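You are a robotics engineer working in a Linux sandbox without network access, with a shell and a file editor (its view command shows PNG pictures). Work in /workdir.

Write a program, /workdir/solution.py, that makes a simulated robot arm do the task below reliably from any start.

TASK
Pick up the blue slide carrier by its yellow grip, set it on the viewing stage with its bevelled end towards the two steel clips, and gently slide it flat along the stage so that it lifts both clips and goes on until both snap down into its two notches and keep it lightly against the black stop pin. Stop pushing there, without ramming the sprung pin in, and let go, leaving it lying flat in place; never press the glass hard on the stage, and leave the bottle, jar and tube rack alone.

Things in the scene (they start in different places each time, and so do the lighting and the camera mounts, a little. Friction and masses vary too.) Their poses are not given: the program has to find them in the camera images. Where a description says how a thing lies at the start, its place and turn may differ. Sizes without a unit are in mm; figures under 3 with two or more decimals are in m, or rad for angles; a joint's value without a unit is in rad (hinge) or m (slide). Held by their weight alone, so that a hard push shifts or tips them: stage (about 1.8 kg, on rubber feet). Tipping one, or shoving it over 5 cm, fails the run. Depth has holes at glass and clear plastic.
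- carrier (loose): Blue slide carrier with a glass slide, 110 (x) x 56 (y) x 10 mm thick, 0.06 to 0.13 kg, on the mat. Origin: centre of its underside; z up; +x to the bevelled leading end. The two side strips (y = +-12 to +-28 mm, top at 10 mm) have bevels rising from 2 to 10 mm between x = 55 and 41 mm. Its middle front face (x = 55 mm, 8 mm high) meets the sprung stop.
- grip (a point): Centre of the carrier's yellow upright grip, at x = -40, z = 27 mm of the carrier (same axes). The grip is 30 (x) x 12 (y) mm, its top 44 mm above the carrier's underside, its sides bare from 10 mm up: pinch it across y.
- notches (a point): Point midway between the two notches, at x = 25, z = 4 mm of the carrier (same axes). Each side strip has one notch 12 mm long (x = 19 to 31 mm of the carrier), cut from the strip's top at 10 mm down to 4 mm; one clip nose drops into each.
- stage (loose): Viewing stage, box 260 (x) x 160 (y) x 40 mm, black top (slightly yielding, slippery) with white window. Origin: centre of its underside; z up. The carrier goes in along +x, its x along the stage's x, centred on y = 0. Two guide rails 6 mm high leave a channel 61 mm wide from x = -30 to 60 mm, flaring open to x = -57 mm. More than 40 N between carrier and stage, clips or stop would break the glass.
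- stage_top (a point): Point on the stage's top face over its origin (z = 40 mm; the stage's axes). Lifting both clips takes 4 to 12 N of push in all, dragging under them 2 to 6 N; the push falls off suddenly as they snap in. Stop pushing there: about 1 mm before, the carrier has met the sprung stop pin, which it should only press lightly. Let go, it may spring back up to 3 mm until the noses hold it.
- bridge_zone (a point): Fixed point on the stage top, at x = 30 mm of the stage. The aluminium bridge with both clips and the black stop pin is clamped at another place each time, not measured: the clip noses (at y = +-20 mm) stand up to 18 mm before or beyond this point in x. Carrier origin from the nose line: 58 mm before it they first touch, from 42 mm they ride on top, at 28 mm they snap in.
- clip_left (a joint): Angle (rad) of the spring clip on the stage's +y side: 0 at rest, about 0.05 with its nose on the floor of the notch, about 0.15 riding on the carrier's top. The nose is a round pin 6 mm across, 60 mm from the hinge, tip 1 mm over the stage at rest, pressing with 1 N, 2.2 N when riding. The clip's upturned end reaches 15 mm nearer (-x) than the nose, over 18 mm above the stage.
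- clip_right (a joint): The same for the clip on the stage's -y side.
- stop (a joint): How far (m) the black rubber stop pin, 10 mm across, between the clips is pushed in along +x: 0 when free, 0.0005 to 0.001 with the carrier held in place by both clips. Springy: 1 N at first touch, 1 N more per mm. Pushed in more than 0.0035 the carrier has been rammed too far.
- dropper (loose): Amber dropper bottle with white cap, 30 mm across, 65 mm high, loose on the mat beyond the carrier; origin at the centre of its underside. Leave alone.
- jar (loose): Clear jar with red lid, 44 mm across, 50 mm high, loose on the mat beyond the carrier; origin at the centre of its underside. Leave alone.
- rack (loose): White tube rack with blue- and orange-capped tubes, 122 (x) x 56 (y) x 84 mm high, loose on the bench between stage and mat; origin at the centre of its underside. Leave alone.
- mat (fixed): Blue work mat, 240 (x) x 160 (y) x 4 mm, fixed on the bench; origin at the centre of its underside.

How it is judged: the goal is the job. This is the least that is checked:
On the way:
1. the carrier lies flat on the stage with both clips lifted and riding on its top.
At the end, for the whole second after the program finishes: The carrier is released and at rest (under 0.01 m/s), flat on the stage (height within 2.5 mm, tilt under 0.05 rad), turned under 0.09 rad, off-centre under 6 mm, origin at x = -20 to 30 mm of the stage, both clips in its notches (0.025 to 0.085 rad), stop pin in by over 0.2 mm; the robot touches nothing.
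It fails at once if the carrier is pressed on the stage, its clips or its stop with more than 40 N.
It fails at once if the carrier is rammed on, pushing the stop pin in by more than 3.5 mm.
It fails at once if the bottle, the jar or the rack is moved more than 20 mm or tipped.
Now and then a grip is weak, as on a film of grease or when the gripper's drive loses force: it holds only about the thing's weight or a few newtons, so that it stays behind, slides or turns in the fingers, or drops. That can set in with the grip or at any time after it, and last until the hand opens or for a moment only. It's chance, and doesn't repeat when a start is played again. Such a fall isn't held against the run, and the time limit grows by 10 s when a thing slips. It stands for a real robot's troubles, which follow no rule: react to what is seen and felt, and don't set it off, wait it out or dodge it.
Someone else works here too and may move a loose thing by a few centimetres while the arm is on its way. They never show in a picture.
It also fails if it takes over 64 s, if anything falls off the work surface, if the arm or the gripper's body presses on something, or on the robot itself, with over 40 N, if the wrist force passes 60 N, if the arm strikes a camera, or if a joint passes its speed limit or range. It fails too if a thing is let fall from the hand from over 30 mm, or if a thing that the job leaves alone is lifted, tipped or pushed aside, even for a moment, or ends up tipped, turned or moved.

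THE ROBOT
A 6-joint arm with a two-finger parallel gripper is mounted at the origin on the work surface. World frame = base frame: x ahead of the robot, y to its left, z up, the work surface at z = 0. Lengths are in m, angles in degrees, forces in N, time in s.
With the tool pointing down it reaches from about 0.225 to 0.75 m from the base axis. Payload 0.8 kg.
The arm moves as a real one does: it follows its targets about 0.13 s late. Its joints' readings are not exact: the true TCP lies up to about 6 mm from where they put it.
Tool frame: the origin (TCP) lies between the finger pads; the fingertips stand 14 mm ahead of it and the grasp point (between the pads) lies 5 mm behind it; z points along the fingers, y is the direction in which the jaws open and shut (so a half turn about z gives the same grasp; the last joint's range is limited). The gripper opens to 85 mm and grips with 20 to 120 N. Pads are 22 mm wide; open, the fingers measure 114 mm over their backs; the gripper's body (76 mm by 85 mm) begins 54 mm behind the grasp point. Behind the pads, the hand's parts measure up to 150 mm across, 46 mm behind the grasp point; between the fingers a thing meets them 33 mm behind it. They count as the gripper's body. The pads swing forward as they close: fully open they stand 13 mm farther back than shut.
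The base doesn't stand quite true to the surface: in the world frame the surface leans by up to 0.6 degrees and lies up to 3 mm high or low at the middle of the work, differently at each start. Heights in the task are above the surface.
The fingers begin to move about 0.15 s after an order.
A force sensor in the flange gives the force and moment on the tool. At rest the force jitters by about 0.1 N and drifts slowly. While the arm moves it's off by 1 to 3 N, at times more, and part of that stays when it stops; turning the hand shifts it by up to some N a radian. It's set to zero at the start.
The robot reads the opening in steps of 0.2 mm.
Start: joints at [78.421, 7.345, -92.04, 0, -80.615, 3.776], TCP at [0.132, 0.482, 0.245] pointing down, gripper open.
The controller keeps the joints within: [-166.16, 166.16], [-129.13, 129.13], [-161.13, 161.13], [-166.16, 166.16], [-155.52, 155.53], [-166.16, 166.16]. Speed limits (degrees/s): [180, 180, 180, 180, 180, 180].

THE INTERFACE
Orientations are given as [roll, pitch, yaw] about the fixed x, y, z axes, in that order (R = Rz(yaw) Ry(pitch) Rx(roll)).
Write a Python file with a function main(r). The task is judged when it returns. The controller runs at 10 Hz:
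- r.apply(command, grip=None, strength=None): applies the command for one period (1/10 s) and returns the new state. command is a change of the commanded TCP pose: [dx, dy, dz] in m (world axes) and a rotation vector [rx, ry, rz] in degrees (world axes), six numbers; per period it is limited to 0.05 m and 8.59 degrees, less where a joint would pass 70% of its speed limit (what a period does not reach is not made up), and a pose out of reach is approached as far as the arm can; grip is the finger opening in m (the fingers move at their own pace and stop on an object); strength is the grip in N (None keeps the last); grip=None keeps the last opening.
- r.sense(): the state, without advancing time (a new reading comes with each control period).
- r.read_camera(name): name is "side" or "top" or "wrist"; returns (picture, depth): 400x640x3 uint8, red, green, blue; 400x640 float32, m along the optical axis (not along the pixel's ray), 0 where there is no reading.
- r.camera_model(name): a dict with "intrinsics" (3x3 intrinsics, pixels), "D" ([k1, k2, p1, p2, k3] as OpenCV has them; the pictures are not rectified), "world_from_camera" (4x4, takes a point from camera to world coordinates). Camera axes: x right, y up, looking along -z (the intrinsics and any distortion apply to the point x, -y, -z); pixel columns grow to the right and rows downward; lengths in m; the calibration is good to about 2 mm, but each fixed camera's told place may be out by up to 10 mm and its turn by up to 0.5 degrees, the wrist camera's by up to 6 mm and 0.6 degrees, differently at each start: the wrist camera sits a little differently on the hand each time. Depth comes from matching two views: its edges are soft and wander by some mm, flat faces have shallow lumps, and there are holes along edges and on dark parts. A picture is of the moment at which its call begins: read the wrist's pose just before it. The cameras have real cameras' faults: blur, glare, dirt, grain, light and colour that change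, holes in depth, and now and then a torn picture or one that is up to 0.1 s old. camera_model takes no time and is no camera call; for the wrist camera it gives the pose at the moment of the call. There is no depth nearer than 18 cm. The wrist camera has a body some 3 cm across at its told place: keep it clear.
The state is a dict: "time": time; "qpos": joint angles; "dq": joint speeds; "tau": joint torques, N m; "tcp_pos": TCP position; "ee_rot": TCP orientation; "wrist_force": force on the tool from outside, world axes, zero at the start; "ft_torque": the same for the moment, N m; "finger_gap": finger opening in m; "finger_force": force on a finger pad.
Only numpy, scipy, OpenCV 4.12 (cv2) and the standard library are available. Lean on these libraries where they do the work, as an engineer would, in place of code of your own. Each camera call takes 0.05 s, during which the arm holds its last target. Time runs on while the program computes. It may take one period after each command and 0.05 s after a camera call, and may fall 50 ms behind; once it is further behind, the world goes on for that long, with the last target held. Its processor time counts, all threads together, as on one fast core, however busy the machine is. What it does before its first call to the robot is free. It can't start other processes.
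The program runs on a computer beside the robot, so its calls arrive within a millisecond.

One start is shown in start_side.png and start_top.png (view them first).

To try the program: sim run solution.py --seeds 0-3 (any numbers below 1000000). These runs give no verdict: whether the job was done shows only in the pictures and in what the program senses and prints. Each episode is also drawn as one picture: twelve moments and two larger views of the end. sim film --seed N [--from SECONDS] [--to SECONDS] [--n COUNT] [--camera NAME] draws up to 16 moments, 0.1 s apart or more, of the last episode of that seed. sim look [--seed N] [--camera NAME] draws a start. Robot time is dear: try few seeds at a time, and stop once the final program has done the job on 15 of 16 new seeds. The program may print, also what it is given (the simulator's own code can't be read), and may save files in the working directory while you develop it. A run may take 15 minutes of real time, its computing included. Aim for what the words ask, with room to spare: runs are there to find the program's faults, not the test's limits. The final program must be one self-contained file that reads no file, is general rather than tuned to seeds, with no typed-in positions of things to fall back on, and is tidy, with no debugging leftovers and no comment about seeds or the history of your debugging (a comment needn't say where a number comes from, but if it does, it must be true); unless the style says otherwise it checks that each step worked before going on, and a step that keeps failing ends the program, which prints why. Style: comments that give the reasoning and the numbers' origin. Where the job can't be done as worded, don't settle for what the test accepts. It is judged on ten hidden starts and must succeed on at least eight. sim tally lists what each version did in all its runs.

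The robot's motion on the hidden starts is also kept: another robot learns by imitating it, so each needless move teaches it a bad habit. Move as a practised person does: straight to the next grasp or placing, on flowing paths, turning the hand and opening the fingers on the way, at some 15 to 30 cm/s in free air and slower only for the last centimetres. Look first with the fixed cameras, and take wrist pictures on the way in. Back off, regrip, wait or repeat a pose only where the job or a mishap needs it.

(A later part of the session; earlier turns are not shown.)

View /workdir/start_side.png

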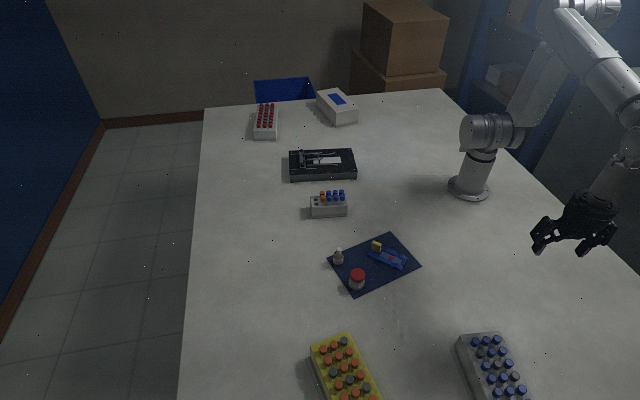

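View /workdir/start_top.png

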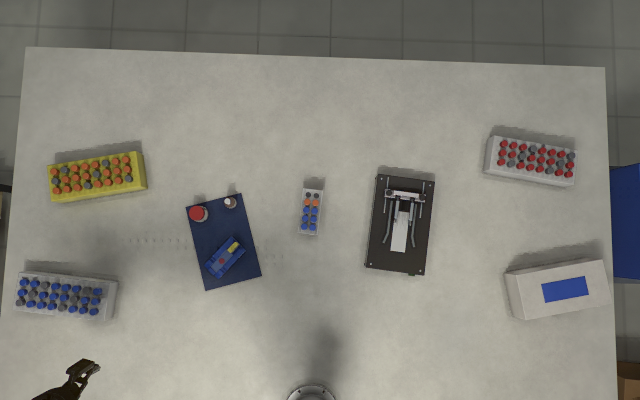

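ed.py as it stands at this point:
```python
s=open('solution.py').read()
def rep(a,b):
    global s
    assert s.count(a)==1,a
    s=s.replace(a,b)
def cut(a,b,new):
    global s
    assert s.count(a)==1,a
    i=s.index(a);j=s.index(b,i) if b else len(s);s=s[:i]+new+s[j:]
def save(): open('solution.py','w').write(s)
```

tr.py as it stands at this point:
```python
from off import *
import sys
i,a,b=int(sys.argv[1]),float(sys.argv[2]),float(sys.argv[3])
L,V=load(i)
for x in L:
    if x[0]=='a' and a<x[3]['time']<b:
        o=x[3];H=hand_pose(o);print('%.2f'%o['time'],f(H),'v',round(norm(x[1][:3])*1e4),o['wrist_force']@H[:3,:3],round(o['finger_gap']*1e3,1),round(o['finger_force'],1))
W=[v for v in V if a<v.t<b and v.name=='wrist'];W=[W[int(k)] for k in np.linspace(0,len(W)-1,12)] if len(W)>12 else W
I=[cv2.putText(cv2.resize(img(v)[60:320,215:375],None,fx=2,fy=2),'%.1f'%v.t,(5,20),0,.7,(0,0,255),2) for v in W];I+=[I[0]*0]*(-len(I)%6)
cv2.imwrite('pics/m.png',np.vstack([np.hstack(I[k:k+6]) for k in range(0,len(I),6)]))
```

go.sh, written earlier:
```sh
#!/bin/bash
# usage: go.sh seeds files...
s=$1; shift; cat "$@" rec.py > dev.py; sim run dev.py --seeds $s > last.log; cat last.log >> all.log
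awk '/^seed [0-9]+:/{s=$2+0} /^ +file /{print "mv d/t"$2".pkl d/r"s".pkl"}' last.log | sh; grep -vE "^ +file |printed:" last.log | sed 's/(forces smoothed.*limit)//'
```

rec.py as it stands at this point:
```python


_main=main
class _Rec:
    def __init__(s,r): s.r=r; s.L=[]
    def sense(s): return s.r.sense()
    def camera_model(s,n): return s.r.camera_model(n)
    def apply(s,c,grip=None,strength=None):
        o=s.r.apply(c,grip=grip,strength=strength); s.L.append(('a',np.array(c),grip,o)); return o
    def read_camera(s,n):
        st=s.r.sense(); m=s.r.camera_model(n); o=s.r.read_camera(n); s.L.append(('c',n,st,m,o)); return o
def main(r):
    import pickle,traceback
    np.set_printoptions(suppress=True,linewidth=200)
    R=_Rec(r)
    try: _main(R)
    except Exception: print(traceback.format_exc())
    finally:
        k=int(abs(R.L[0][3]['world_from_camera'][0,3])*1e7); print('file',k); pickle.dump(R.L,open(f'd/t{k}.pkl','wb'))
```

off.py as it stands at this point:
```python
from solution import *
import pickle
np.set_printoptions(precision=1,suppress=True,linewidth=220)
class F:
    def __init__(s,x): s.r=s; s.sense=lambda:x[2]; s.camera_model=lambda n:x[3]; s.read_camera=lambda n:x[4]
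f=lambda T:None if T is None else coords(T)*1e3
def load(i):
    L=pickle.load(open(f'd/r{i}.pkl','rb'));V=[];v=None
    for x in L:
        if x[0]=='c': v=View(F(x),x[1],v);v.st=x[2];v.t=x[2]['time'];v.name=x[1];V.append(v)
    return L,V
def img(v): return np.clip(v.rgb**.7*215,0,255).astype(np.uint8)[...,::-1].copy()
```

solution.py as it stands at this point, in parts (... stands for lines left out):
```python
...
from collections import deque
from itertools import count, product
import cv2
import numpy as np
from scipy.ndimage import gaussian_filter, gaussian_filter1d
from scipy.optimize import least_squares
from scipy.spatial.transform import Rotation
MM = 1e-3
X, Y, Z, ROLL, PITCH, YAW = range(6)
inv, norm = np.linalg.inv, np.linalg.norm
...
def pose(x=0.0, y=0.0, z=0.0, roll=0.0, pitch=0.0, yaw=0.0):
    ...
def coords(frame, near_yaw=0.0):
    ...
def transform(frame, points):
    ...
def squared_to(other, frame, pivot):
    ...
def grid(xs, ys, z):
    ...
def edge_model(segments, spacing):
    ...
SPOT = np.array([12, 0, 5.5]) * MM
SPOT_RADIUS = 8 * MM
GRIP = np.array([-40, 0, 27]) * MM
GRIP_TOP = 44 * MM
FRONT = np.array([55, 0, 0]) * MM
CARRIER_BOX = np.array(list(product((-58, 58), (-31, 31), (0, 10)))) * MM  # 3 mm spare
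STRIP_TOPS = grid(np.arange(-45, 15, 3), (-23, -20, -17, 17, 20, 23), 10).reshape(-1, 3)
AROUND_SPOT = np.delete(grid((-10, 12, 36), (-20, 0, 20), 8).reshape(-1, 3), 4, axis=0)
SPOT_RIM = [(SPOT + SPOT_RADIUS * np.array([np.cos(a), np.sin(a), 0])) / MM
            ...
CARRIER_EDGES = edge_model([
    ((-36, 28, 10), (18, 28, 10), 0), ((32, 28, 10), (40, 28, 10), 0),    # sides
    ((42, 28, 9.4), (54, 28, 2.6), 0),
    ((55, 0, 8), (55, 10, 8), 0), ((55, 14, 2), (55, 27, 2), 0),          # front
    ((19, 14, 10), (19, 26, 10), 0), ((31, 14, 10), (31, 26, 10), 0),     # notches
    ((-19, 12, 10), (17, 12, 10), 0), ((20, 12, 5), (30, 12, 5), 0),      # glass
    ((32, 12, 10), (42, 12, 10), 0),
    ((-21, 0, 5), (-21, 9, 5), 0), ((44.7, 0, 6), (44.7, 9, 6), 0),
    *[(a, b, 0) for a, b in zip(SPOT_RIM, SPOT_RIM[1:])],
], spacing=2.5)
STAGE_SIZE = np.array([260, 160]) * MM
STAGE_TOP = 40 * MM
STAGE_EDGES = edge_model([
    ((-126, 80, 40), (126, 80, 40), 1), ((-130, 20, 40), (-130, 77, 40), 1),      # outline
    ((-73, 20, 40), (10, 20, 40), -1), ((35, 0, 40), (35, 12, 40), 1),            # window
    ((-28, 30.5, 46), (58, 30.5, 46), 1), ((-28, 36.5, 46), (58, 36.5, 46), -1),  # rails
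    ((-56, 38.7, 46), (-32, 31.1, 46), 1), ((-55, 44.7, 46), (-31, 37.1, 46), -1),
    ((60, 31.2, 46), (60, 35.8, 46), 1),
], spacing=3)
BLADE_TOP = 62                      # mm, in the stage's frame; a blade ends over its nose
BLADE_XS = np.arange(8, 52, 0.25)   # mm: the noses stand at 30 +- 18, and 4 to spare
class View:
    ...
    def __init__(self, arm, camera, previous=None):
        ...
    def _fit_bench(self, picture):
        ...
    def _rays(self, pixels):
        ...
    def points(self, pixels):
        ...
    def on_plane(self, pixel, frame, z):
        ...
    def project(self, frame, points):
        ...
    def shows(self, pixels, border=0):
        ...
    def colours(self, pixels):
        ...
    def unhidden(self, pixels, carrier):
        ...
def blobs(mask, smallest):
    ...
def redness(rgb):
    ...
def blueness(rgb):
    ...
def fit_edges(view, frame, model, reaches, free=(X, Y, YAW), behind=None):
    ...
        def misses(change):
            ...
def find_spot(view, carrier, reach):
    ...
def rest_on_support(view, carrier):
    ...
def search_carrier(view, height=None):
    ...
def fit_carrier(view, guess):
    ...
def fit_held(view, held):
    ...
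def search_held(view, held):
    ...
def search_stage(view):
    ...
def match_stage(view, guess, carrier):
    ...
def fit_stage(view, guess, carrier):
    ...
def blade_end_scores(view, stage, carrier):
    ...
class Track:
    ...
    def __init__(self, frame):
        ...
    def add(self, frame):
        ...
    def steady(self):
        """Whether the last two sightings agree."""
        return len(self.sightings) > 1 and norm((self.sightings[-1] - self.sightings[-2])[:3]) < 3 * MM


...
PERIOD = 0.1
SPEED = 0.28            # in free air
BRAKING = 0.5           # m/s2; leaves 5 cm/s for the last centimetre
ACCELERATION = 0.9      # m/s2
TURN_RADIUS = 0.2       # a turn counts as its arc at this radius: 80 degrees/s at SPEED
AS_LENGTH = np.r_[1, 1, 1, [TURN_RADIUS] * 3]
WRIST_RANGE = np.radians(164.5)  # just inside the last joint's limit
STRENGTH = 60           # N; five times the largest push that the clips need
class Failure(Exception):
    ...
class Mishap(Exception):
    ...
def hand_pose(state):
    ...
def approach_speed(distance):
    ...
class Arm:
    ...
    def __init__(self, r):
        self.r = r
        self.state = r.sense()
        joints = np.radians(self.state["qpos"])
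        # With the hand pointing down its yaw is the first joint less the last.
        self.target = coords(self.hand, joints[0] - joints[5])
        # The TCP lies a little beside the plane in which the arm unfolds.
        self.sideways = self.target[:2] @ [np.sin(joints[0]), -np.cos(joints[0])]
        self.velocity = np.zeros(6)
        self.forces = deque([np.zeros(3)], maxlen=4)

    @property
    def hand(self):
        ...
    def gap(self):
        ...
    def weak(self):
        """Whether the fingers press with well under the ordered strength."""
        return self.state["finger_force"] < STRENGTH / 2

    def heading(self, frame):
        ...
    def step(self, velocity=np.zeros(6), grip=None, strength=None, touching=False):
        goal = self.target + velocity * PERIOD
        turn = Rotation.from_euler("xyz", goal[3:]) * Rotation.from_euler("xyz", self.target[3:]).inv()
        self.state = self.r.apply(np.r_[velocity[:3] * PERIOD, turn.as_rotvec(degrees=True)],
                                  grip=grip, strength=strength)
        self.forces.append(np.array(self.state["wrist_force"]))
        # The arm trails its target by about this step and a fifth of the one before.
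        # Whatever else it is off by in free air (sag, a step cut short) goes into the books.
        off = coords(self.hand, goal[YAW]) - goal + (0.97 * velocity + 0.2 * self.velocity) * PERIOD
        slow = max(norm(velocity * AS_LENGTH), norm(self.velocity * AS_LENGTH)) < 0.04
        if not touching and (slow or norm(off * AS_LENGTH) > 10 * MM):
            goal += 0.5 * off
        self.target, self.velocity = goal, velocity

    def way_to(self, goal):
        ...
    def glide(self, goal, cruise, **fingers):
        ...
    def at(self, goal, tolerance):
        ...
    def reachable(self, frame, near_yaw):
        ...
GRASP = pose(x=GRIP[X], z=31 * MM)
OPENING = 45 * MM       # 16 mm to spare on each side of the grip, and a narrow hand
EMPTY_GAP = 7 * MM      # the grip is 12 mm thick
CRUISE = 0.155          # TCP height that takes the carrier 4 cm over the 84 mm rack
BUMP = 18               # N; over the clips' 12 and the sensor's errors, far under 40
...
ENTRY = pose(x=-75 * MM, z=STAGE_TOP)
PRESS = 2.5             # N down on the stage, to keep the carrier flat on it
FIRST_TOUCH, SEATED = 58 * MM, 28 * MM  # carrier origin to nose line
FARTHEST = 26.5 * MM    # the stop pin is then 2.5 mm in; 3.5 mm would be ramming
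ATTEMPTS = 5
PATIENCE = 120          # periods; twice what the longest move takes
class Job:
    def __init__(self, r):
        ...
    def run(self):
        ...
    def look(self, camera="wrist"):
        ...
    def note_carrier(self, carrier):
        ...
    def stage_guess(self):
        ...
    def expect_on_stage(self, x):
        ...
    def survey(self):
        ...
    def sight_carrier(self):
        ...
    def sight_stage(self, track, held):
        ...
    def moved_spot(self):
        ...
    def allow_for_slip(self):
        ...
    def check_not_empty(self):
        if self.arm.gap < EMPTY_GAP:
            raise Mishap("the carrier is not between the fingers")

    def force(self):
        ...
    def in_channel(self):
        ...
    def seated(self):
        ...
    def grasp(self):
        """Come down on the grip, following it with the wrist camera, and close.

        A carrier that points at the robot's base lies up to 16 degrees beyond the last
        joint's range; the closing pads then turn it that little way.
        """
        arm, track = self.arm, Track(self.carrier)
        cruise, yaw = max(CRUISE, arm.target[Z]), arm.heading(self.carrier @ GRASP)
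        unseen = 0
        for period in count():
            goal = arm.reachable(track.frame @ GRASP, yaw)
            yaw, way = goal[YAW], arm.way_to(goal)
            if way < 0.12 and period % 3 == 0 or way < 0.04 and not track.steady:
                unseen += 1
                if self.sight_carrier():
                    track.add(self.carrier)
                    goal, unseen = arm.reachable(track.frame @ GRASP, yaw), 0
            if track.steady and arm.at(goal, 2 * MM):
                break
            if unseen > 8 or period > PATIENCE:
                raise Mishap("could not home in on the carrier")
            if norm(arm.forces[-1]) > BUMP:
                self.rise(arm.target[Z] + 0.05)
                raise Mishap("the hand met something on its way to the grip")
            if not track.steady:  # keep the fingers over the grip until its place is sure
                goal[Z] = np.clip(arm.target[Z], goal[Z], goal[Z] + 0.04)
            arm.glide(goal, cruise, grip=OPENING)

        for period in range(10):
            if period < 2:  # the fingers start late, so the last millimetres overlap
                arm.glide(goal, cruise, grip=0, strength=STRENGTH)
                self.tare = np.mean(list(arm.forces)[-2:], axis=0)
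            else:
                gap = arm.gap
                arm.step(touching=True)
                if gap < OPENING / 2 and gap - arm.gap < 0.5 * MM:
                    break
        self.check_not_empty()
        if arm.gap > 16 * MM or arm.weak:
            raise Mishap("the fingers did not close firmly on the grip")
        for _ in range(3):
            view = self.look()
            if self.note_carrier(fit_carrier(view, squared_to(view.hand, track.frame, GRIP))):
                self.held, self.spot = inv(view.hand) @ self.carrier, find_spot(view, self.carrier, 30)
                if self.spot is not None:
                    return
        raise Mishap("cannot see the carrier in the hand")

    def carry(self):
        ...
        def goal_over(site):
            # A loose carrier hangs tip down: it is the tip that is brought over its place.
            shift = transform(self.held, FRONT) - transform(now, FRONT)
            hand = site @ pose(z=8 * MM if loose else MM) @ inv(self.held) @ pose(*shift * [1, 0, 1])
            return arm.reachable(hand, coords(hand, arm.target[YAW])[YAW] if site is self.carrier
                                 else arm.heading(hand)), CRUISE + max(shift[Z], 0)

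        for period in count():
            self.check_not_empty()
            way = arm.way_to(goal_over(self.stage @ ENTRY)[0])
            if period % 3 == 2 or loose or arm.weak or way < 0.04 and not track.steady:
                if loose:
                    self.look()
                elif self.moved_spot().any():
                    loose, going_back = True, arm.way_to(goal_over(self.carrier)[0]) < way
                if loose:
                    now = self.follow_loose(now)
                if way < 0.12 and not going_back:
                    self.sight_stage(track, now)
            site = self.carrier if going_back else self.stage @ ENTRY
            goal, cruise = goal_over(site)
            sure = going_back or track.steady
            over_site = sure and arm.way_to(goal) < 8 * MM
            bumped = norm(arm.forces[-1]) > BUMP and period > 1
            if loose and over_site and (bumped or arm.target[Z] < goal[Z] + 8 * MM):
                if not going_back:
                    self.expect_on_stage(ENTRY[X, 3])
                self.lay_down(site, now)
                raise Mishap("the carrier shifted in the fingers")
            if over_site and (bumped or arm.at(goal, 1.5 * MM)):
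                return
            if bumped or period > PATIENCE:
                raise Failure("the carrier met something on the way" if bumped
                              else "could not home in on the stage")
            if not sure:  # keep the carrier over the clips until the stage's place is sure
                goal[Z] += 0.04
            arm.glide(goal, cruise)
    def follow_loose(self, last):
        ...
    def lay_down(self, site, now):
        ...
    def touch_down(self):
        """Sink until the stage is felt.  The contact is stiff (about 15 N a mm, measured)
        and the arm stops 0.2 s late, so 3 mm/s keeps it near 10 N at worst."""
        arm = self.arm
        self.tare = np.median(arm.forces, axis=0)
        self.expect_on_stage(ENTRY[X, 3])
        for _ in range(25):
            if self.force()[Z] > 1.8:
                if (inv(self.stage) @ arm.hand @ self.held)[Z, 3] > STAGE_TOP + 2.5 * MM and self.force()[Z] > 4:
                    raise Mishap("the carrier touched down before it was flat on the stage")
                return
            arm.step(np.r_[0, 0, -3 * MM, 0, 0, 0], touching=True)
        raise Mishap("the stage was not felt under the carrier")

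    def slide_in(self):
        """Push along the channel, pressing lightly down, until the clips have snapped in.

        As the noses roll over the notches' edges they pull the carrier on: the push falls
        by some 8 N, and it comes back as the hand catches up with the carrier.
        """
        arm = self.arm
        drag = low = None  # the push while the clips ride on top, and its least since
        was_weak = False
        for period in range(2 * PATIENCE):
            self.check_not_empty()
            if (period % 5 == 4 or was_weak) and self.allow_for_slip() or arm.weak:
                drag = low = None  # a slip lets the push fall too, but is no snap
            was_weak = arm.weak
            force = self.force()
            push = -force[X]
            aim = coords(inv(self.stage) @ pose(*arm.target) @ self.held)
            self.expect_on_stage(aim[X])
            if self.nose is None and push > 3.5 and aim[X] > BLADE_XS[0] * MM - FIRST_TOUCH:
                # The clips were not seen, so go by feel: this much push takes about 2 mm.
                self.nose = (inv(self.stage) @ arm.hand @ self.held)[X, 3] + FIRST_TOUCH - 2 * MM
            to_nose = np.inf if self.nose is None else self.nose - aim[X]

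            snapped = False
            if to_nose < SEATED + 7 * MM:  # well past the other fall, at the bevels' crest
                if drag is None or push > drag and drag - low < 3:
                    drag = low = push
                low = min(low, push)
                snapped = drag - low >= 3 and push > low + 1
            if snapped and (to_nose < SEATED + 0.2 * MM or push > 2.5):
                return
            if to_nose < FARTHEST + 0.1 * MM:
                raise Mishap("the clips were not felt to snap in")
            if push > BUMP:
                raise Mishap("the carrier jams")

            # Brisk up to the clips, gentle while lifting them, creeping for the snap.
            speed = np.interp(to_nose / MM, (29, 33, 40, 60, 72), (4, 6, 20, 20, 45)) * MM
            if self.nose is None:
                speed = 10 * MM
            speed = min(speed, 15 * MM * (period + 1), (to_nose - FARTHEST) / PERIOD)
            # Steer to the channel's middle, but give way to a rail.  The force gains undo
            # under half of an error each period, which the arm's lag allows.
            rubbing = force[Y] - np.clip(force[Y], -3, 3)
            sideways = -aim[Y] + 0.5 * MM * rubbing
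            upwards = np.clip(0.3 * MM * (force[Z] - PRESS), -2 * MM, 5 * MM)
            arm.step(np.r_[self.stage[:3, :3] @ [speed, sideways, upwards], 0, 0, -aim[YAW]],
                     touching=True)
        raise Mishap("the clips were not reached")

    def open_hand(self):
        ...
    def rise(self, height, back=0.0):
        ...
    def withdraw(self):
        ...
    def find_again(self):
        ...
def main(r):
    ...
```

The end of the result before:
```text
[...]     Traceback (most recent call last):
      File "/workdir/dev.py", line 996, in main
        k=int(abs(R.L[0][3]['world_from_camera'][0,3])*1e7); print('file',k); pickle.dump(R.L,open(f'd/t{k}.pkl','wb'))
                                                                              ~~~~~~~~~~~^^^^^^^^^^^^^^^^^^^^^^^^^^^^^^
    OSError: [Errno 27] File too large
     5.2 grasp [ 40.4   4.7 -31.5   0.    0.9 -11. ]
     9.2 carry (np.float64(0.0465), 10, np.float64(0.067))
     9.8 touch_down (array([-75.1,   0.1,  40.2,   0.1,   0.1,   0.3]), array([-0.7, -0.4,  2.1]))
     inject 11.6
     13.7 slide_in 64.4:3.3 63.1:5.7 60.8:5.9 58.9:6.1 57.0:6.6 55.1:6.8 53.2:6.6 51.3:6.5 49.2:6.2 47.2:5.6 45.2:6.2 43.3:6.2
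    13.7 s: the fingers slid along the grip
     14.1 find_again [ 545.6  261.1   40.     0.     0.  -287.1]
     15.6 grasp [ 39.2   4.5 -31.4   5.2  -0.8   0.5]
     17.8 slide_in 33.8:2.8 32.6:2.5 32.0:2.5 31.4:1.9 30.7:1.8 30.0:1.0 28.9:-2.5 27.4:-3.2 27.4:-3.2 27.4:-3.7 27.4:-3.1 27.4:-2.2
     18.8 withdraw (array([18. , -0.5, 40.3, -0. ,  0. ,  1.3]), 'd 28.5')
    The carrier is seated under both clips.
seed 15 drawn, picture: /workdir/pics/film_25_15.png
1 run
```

```bash
cd /workdir; rm -f d/t*.pkl d/r13.pkl d/r14.pkl d/r15.pkl; python3 - <<'E'
from ed import *
rep("self.allow_for_slip() or arm.weak:","self.allow_for_slip() or arm.weak != was_weak:")
save()
s=open('rec.py').read()
s=s.replace("pickle.dump(R.L,open(f'd/t{k}.pkl','wb'))","pickle.dump([x if x[0]=='a' else x[:4]+((cv2.imencode('.png',x[4][0])[1],cv2.imencode('.png',(x[4][1]*1e4).round().astype(np.uint16))[1]),) for x in R.L],open(f'd/t{k}.pkl','wb'))")
open('rec.py','w').write(s)
s=open('off.py').read()
s=s.replace("        if x[0]=='c': v=","        if x[0]=='c' and x[4][0].ndim<3: x=x[:4]+((cv2.imdecode(x[4][0],-1),cv2.imdecode(x[4][1],-1).astype(np.float32)/1e4),)\n        if x[0]=='c': v=")
open('off.py','w').write(s)
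E
echo "INJ=('carry',lambda s,n:n>7,99,.01204)" > x.py; ./go.sh 13 solution.py x.py inj.py dbg.py
echo "INJ=('carry',lambda s,n:n>22,2,.0135)" > x.py; ./go.sh 16 solution.py x.py inj.py dbg.py;  python3 tr.py 13 4.6 9.5
```

View /workdir/pics/m.png

```text
seed 13: ran (24.33 s, 0.83 s of it while the program computed)
  peaks : {'wrist_N': 7.87, 'joint_speed': 0.32}; upsets: ['stage was moved 32 mm at 13.7 s']
     4.0 grasp [ 40.1  -2.9 -31.6   0.7   0.5  12.7]
     inject 4.8
     8.9 lay_down (array([ 0.65 ,  0.294,  0.072, -0.014, -0.007,  2.422]), array([-0. ,  0.1, -0.4]))
     8.9 carry (None, 0, [])
    8.9 s: the carrier shifted in the fingers
     9.3 find_again [ 595.6  255.5    3.6  -39.6  -47.9 1883.7]
     11.9 grasp [ 41.1  -2.9 -30.7   0.1  -0.    5.9]
     16.3 carry (np.float64(0.0305), 14, np.float64(0.075))
     17.0 touch_down (array([-74.8,   0.2,  40.5,   0.3,   0.1,  -0.4]), array([0.3, 0.2, 1.8]))
     21.1 slide_in 34.7:2.6 33.7:2.5 32.9:2.9 32.0:2.4 31.4:1.4 30.6:0.4 29.7:-0.7 28.0:-1.8 28.0:-2.3 28.0:-2.0 28.0:-0.7 27.9:0.3
     22.1 withdraw (array([ 2.7, -1.6, 40.4, -0. ,  0. , -1. ]), 'd 27.8')
    The carrier is seated under both clips.
seed 13 drawn, picture: /workdir/pics/film_26_13.png
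1 run
seed 16: ran (19.09 s, 0.49 s of it while the program computed)
  peaks : {'wrist_N': 8.38, 'joint_speed': 0.3}; upsets: ['stage was moved 20 mm at 5.6 s']
     3.9 grasp [ 40.1   0.7 -31.5   0.5  -0.1  -1.4]
     inject 6.5
     7.1 carry (np.float64(0.0265), 6, np.float64(0.057))
    7.1 s: the carrier is not between the fingers
     7.8 find_again [ 438.7 -111.1   43.8    0.     0.   314.2]
     9.8 grasp [ 39.8   0.4 -31.5   0.4   0.6   0. ]
     11.7 carry (np.float64(0.02675), 16, np.float64(0.073))
     12.2 touch_down (array([-75. ,  -0.2,  40.6,   0. ,  -0.4,  -0.4]), array([-1. , -0.1,  5.1]))
     16.2 slide_in 34.5:1.9 33.6:2.4 32.9:2.2 32.2:1.5 31.3:1.0 30.7:-0.0 29.9:-3.0 28.7:-2.9 28.7:-2.3 28.6:-1.0 28.7:0.3 28.6:1.8
     17.2 withdraw (array([-1.9, -2. , 40.4, -0. ,  0. , -2.5]), 'd 28.7')
    The carrier is seated under both clips.
seed 16 drawn, picture: /workdir/pics/film_27_16.png
1 run
4.75 [ 651.6  285.5  130.2  -17.3   -5.7 2387.1] v 179 [-1.8 -0.2 -1. ] 10.8 59.4
4.85 [ 645.7  277.2  139.3  -14.4   -6.9 2336.4] v 191 [-1.2 -0.6 -1.5] 10.8 59.4
4.95 [ 636.7  263.8  148.4  -12.4   -7.  2258. ] v 198 [-1.9 -0.2 -1. ] 10.8 59.4
5.10 [ 624.4  244.3  154.6  -12.5   -6.4 2146. ] v 197 [-2.2 -0.2 -0.1] 12.1 0.0
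5.30 [ 613.1  227.   156.2  -11.6   -6.2 2041.8] v 148 [-0.6 -1.6 -0.4] 12.1 0.0
5.45 [ 606.1  216.8  160.3  -10.6   -6.1 1979.5] v 115 [-0.3 -0.1 -0.2] 12.1 0.0
5.60 [ 601.9  210.3  168.6  -11.8   -5.9 1940.2] v 104 [-1.  -0.6 -0.1] 12.1 0.0
5.75 [ 600.   208.7  177.6   -9.5   -5.9 1930.6] v 117 [-1.7 -0.3 -1.4] 12.1 0.0
5.90 [ 602.9  212.3  189.6  -12.3   -5.8 1952.9] v 144 [-0.8  1.   0.7] 12.1 0.0
6.05 [ 608.5  221.7  198.9  -13.    -5.2 2007.7] v 178 [-2.6  0.1  0.9] 12.1 0.0
6.20 [ 616.8  235.7  204.5  -13.7   -4.7 2088.2] v 177 [-1.5 -0.2  1.2] 12.1 0.0
6.35 [ 625.4  250.6  201.9  -13.9   -5.  2173.3] v 165 [-2.4  0.5  0.4] 12.1 0.0
6.50 [ 632.7  263.2  194.   -13.6   -5.3 2246.4] v 152 [-2.5 -0.3 -0.2] 12.1 0.0
6.65 [ 638.1  273.1  184.2  -12.2   -6.2 2305.3] v 140 [-2.   0.8  0.4] 12.1 0.0
6.80 [ 642.6  280.9  173.2  -12.8   -6.7 2350.3] v 130 [-2.9  0.   0.5] 12.1 0.0
6.95 [ 645.8  286.5  161.6  -13.2   -7.1 2382.5] v 123 [-1.3  0.6  0.4] 12.1 0.0
7.10 [ 648.   290.2  150.2  -14.    -7.1 2403.1] v 118 [-2.3  0.5 -0.2] 12.1 0.0
7.25 [ 649.5  292.3  139.   -15.1   -6.7 2414.5] v 119 [-1.7  1.   1.5] 12.1 0.0
7.40 [ 649.6  293.   126.8  -14.1   -7.2 2419.6] v 103 [-2.2  0.4  0.9] 12.1 0.0
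7.55 [ 649.7  293.2  116.5  -13.7   -7.4 2421.5] v 69 [-2.6  0.3  0.9] 12.1 0.0
7.75 [ 649.7  293.3  109.1  -13.7   -7.5 2422. ] v 60 [-2.7  0.3  1.3] 12.1 0.0
7.90 [ 649.9  293.5  103.7  -14.5   -7.1 2422. ] v 60 [-2.1  0.3  0.7] 12.1 0.0
8.05 [ 649.8  293.5   97.4  -13.9   -7.3 2422. ] v 60 [-2.5  0.7  0.9] 12.1 0.0
8.20 [ 649.9  293.6   91.4  -13.9   -7.3 2422. ] v 60 [-2.3  0.6  0.6] 12.1 0.0
8.35 [ 649.9  293.7   85.5  -13.8   -7.3 2422. ] v 51 [-2.   0.2  0.3] 12.1 0.0
8.50 [ 649.9  293.7   80.5  -13.8   -7.2 2422. ] v 36 [-1.9  0.3  0.4] 12.1 0.0
8.65 [ 649.9  293.8   77.   -14.    -7.4 2422. ] v 23 [-2.6  0.5  0.7] 12.1 0.0
8.80 [ 650.   293.9   74.7  -14.1   -7.3 2422. ] v 14 [-2.1  0.6  0.5] 12.1 0.0
8.95 [ 650.   293.9   73.3  -14.2   -7.3 2422. ] v 10 [-2.1  0.5  0.4] 12.1 0.0
9.10 [ 650.   293.9   72.3  -14.1   -7.3 2422. ] v 0 [-2.2  0.1  0.3] 12.1 0.0
9.20 [ 650.   293.9   72.2  -14.1   -7.3 2422. ] v 0 [-2.   0.2  0.4] 18.0 0.0
9.30 [ 650.   293.9   72.2  -14.1   -7.3 2422. ] v 0 [-2.2  0.2  0.2] 32.8 0.0
9.45 [ 649.9  293.9   72.3  -13.8   -7.5 2422. ] v 90 [-2. -0.  0.] 45.0 0.0
```

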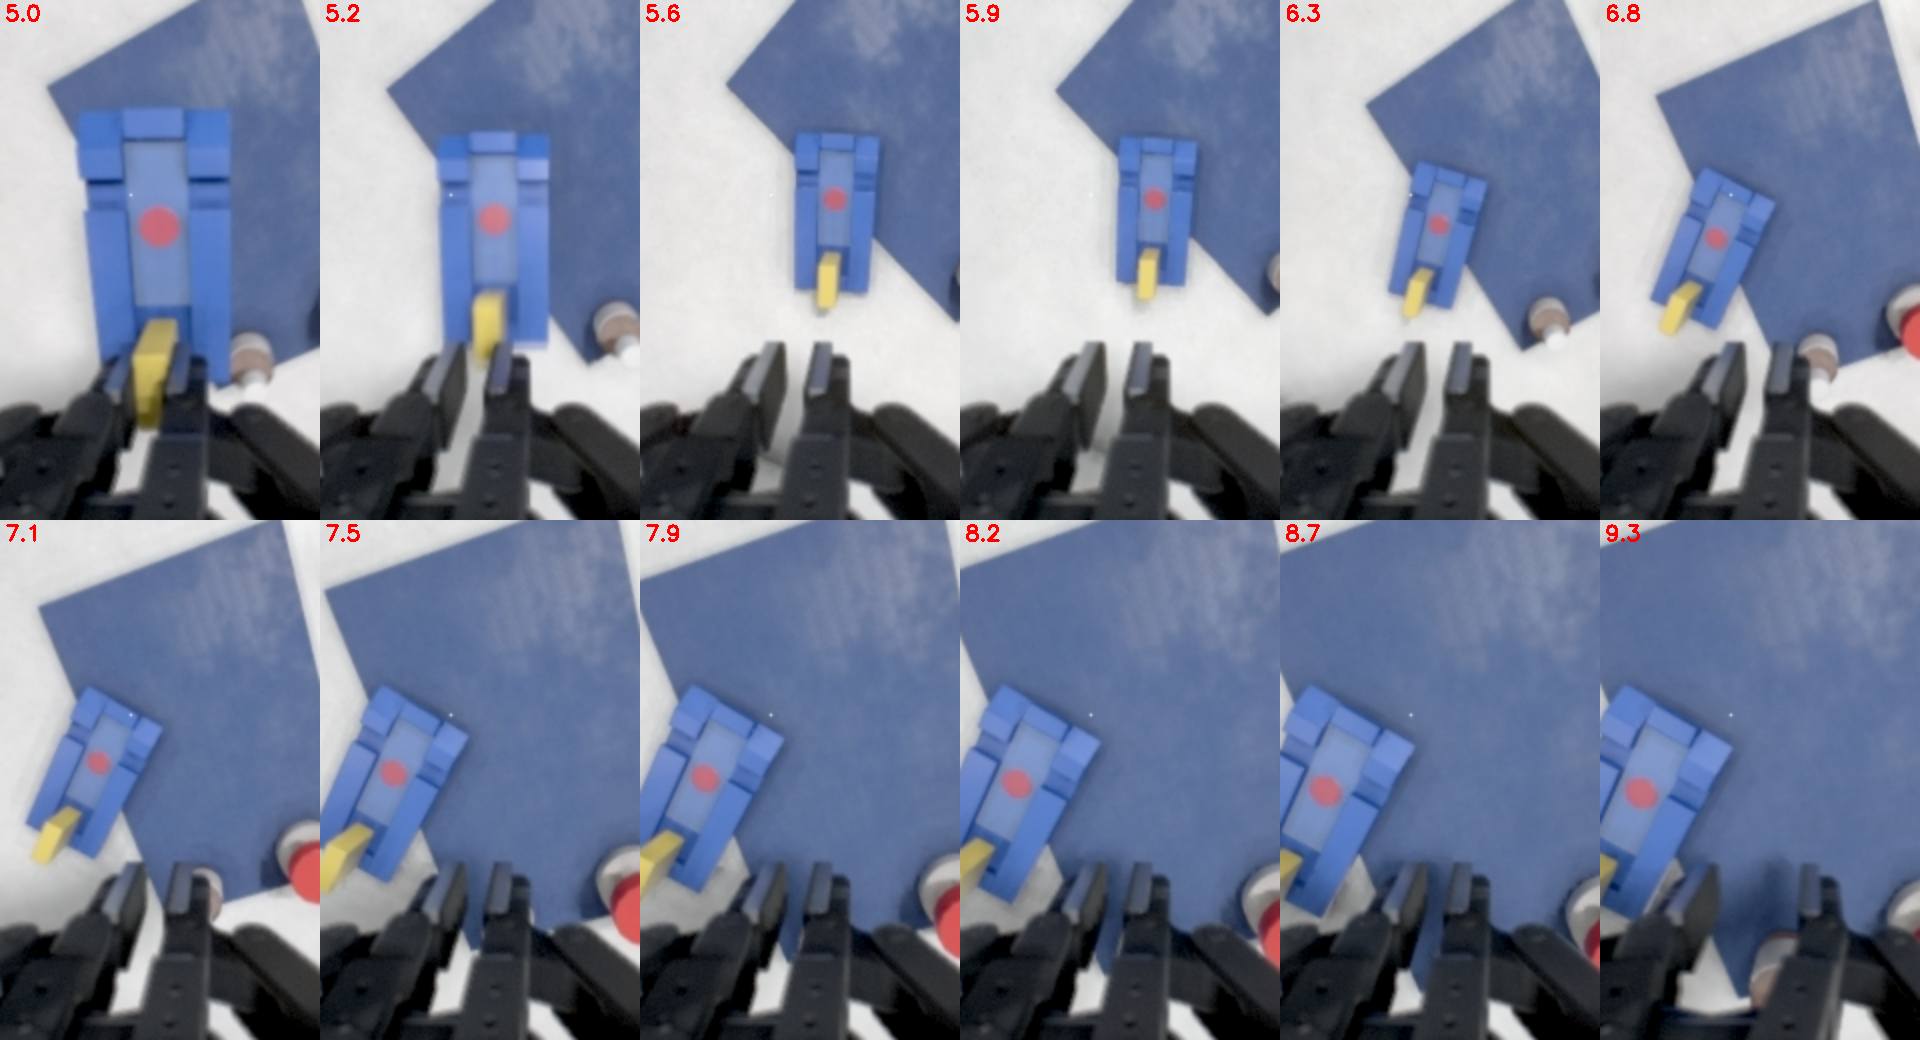

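```bash
cd /workdir; python3 - <<'E'
from ed import *
rep('''        self.forces = deque([np.zeros(3)], maxlen=4)
''','''        self.forces = deque([np.zeros(3)], maxlen=4)
        self.pad_forces = deque([0.0], maxlen=3)
''')
rep('''        self.forces.append(np.array(self.state["wrist_force"]))
''','''        self.forces.append(np.array(self.state["wrist_force"]))
        self.pad_forces.append(self.state["finger_force"])
''')
rep('self.state["finger_force"] < STRENGTH / 2','self.pad_forces[-1] < STRENGTH / 2')
rep("if self.arm.gap < EMPTY_GAP:","if self.arm.gap < EMPTY_GAP or max(self.arm.pad_forces) < 0.05:")
rep("self.sightings[-2])[:3])","self.sightings[-2])[:2])")
rep("                goal[Z] += 0.04\n","                goal[Z] = np.clip(arm.target[Z], goal[Z], goal[Z] + 0.04)\n")
cut("            if self.force()[Z] > 1.8:","            arm.step(np.r_[0, 0, -3",'''            height = (inv(self.stage) @ arm.hand @ self.held)[Z, 3] - STAGE_TOP
            # A light touch is believed only where it is expected: the reading is noisy.
            if self.force()[Z] > (1.8 if height < 1.2 * MM else 5):
                if height > 2.5 * MM:
                    raise Mishap("the carrier touched down before it was flat on the stage")
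                return
''')
rep("or push > 2.5):","or push > max(2.5, low + 3)):")
save()
E
echo "INJ=('carry',lambda s,n:n>6,99,.011985)" > x.py; ./go.sh 14 solution.py x.py inj.py dbg.py
echo "INJ=('carry',lambda s,n:n>16,99,.011975)" > x.py; ./go.sh 17 solution.py x.py inj.py dbg.py;  python3 tr.py 14 4.6 9.5
```

View /workdir/pics/m.png

```text
seed 14: ran (23.37 s, 0.68 s of it while the program computed)
  peaks : {'wrist_N': 9.7, 'joint_speed': 0.3}
     4.0 grasp [ 39.8  -1.5 -31.1   0.5   0.4   2.8]
     inject 4.8
     5.6 carry (None, 0, [])
    5.6 s: the carrier is not between the fingers
     5.9 find_again [403.  -63.5   1.6   0.    0.  947.6]
     8.3 grasp [ 39.9  -1.4 -31.2   0.8   0.1   6.4]
     8.9 carry (None, 0, [])
    8.9 s: the carrier is not between the fingers
     9.2 find_again [404.5 -67.1   1.7   0.    0.  953.8]
     10.9 grasp [ 40.   -1.4 -31.2   0.9  -0.1   3.1]
     13.6 carry (np.float64(0.0275), 10, np.float64(0.077))
     13.8 touch_down (array([-74.6,  -0.1,  42.3,   0.5,  -0.3,  -4.8]), array([0.5, 1. , 6.8]))
     18.2 slide_in 34.7:6.5 34.3:6.5 33.8:6.7 33.3:6.7 32.8:6.5 32.3:6.7 32.0:6.9 31.6:7.1 31.2:7.3 30.8:6.9 30.3:6.6 30.0:6.6
    18.2 s: the clips were not felt to snap in
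     18.6 find_again [ 515.6 -277.5   40.     0.     0.   201.9]
     19.4 grasp [ 40.4  -1.3 -31.5   0.5   0.3   0.7]
     20.3 slide_in 29.3:-0.3 29.8:-0.0 29.9:-2.1 29.9:-0.4 29.9:-0.3 29.9:-0.1 29.7:0.2 29.6:1.0 29.2:2.2 29.1:3.2 29.0:3.7 28.9:4.4
    20.3 s: the clips were not felt to snap in
     20.6 find_again [ 516.4 -279.1   40.     0.     0.   201.9]
     21.4 withdraw (array([-1.3, -2.2, 40.5,  0. ,  0. , -0.7]), 'd 28.8')
    The carrier is seated under both clips.
seed 14 drawn, picture: /workdir/pics/film_28_14.png
1 run
seed 17: ran (25.89 s, 0.89 s of it while the program computed)
  peaks : {'wrist_N': 9.57, 'joint_speed': 0.36}
     4.7 grasp [ 39.9   0.7 -31.9   0.6   0.9  -3.5]
     inject 6.6
     7.9 carry (np.float64(0.0285), 12, np.float64(0.057))
    7.9 s: the carrier is not between the fingers
     8.2 find_again [343.5 164.5   2.5   0.    0.  -52.4]
     15.9 grasp [ 39.7   0.3 -31.3  -0.5   0.5  -8.9]
     18.2 carry (np.float64(0.02825), 22, np.float64(0.067))
     18.7 touch_down (array([-74.3,  -0. ,  41.8,   0.7,  -0.9,  -0.3]), array([-2. , -0.1,  5.3]))
     22.8 slide_in 35.4:3.4 34.4:3.4 33.5:3.8 32.7:3.4 31.8:2.1 31.2:1.6 30.4:0.1 28.7:-1.6 28.5:-1.0 28.5:-2.1 28.5:-1.5 28.5:0.2
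     23.8 withdraw (array([-0.2, -1.3, 40.6, -0. ,  0. ,  0.3]), 'd 28.5')
    The carrier is seated under both clips.
seed 17 drawn, picture: /workdir/pics/film_29_17.png
1 run
4.75 [477.5  25.3 126.1  -6.5 -18.1 370. ] v 215 [ 1.3  1.2 -1.1] 10.9 59.9
4.85 [473.4  11.8 135.9  -5.3 -13.8 364.1] v 259 [ 0.3  2.2 -1.4] 10.9 59.9
4.95 [469.5  -9.8 146.2  -6.3 -15.5 353.1] v 279 [ 0.4  1.5 -1.2] 11.9 1.9
5.10 [462.3 -41.5 152.7  -7.1 -15.3 335.2] v 279 [ 1.6  0.8 -0.5] 11.9 0.4
5.30 [455.1 -69.9 155.   -6.5 -12.8 320.8] v 216 [ 0.3  1.7 -1.7] 11.9 0.0
5.45 [449.8 -87.2 160.7  -5.4  -9.3 312.8] v 174 [-0.8  0.5 -1. ] 11.9 0.0
5.60 [447.6 -99.7 173.1  -6.2 -10.4 306.2] v 153 [ 0.3  0.4 -2.2] 11.9 0.0
5.70 [ 446.9 -103.7  184.    -5.8   -9.4  304.6] v 77 [-0.3  0.2 -0. ] 11.9 0.0
5.80 [ 447.5 -106.4  193.3   -7.   -11.7  303.5] v 38 [-0.5  0.3  0.4] 18.0 0.0
5.90 [ 447.3 -107.7  197.5   -6.8  -11.4  302.9] v 0 [ 0.2  0.7 -0.5] 32.8 0.0
6.05 [ 446.8 -107.9  198.3   -6.3  -10.8  309.3] v 43 [ 0.5 -0.4 -0.1] 45.0 0.0
6.15 [ 443.2 -107.3  197.9   -6.3   -9.9  344.1] v 87 [ 0.6  0.4 -0.8] 45.0 0.0
6.25 [ 435.8 -106.1  195.8   -7.1   -9.6  414.9] v 135 [ 1.3  0.7 -0.4] 45.0 0.0
6.40 [ 422.2 -103.8  189.9   -8.5   -9.   535. ] v 145 [1.  0.  0.3] 45.0 0.0
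6.50 [ 413.6 -102.4  183.2  -10.7   -9.7  625.1] v 141 [ 0.3 -0.1  0.2] 45.0 0.0
6.60 [ 403.8 -100.7  173.2  -11.5   -8.6  714.3] v 137 [-0.6  0.9  0.4] 45.0 0.0
6.75 [393.9 -99.1 159.  -12.1  -7.4 804.4] v 204 [0.9 1.1 0.6] 45.0 0.0
6.85 [390.5 -98.5 144.8 -16.4  -9.3 852.8] v 200 [ 0.2  1.  -1. ] 45.0 0.0
6.95 [385.9 -97.7 125.6 -15.6  -8.  892.3] v 183 [ 0.4  1.1 -0.9] 45.0 0.0
7.10 [381.5 -97.2 102.8 -12.8  -5.9 924.3] v 164 [-0.1  1.3  0.6] 45.0 0.0
7.20 [381.8 -97.3  90.1 -16.1  -7.4 937.2] v 155 [ 0.1 -0.2  0.1] 45.0 0.0
7.30 [381.  -97.2  74.7 -15.5  -7.  945. ] v 134 [-0.7  0.7  0.9] 45.0 0.0
7.45 [379.8 -97.1  57.7 -12.9  -5.7 948.8] v 96 [-0.1  0.5  0.1] 45.0 0.0
7.55 [380.8 -97.4  50.1 -14.8  -6.6 948.7] v 63 [-0.4  0.4  0.4] 45.0 0.0
7.65 [380.6 -97.5  43.  -13.6  -6.  948.4] v 35 [-0.1  0.8 -0.5] 45.0 0.0
7.80 [380.2 -97.5  37.7 -12.6  -5.5 948.2] v 14 [-0.4  0.8 -0.1] 45.0 0.0
7.90 [380.5 -97.6  36.7 -13.4  -5.9 948.2] v 2 [0.  0.3 0.6] 45.0 0.0
8.00 [380.6 -97.6  36.2 -13.5  -6.  948.1] v 2 [ 0.7  0.1 -0. ] 39.1 0.0
8.10 [380.5 -97.6  35.9 -13.4  -5.9 948.1] v 0 [0.5 0.2 0.2] 24.2 0.0
8.20 [380.6 -97.6  35.9 -13.6  -5.9 948.1] v 0 [ 1.5 -1.1  4.9] 10.9 60.1
8.30 [380.7 -97.6  35.9 -13.7  -5.9 948.2] v 0 [0.6 0.9 6.7] 10.9 60.7
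8.45 [380.4 -97.6  36.2 -13.3  -5.7 948.2] v 90 [ 0.4  0.5 -1.7] 11.3 45.8
8.55 [378.3 -97.3  42.2  -8.   -3.1 948.2] v 180 [-0.3  0.2 -2.6] 11.9 2.6
8.70 [379.9 -97.5  62.8 -12.1  -5.1 948.1] v 245 [ 0.1 -0.5 -0.3] 10.4 0.0
8.90 [381.1 -97.7  88.3 -15.6  -6.9 948. ] v 156 [-0.1 -0.3 -0.9] 0.0 0.0
9.00 [379.6 -97.4  98.3 -10.4  -4.3 947.1] v 78 [-0.2 -0.2 -0.7] 0.0 0.0
9.10 [381.  -97.2 108.3 -13.7  -5.9 947.1] v 39 [ 0.5  0.5 -0.7] 5.9 0.0
9.20 [381.2 -96.9 113.2 -14.2  -6.2 947.4] v 0 [ 0.4  0.3 -0.4] 20.8 0.0
9.40 [381.1 -96.6 113.8 -13.3  -5.7 948.4] v 90 [-0.5  0.7  0.1] 45.0 0.0
```

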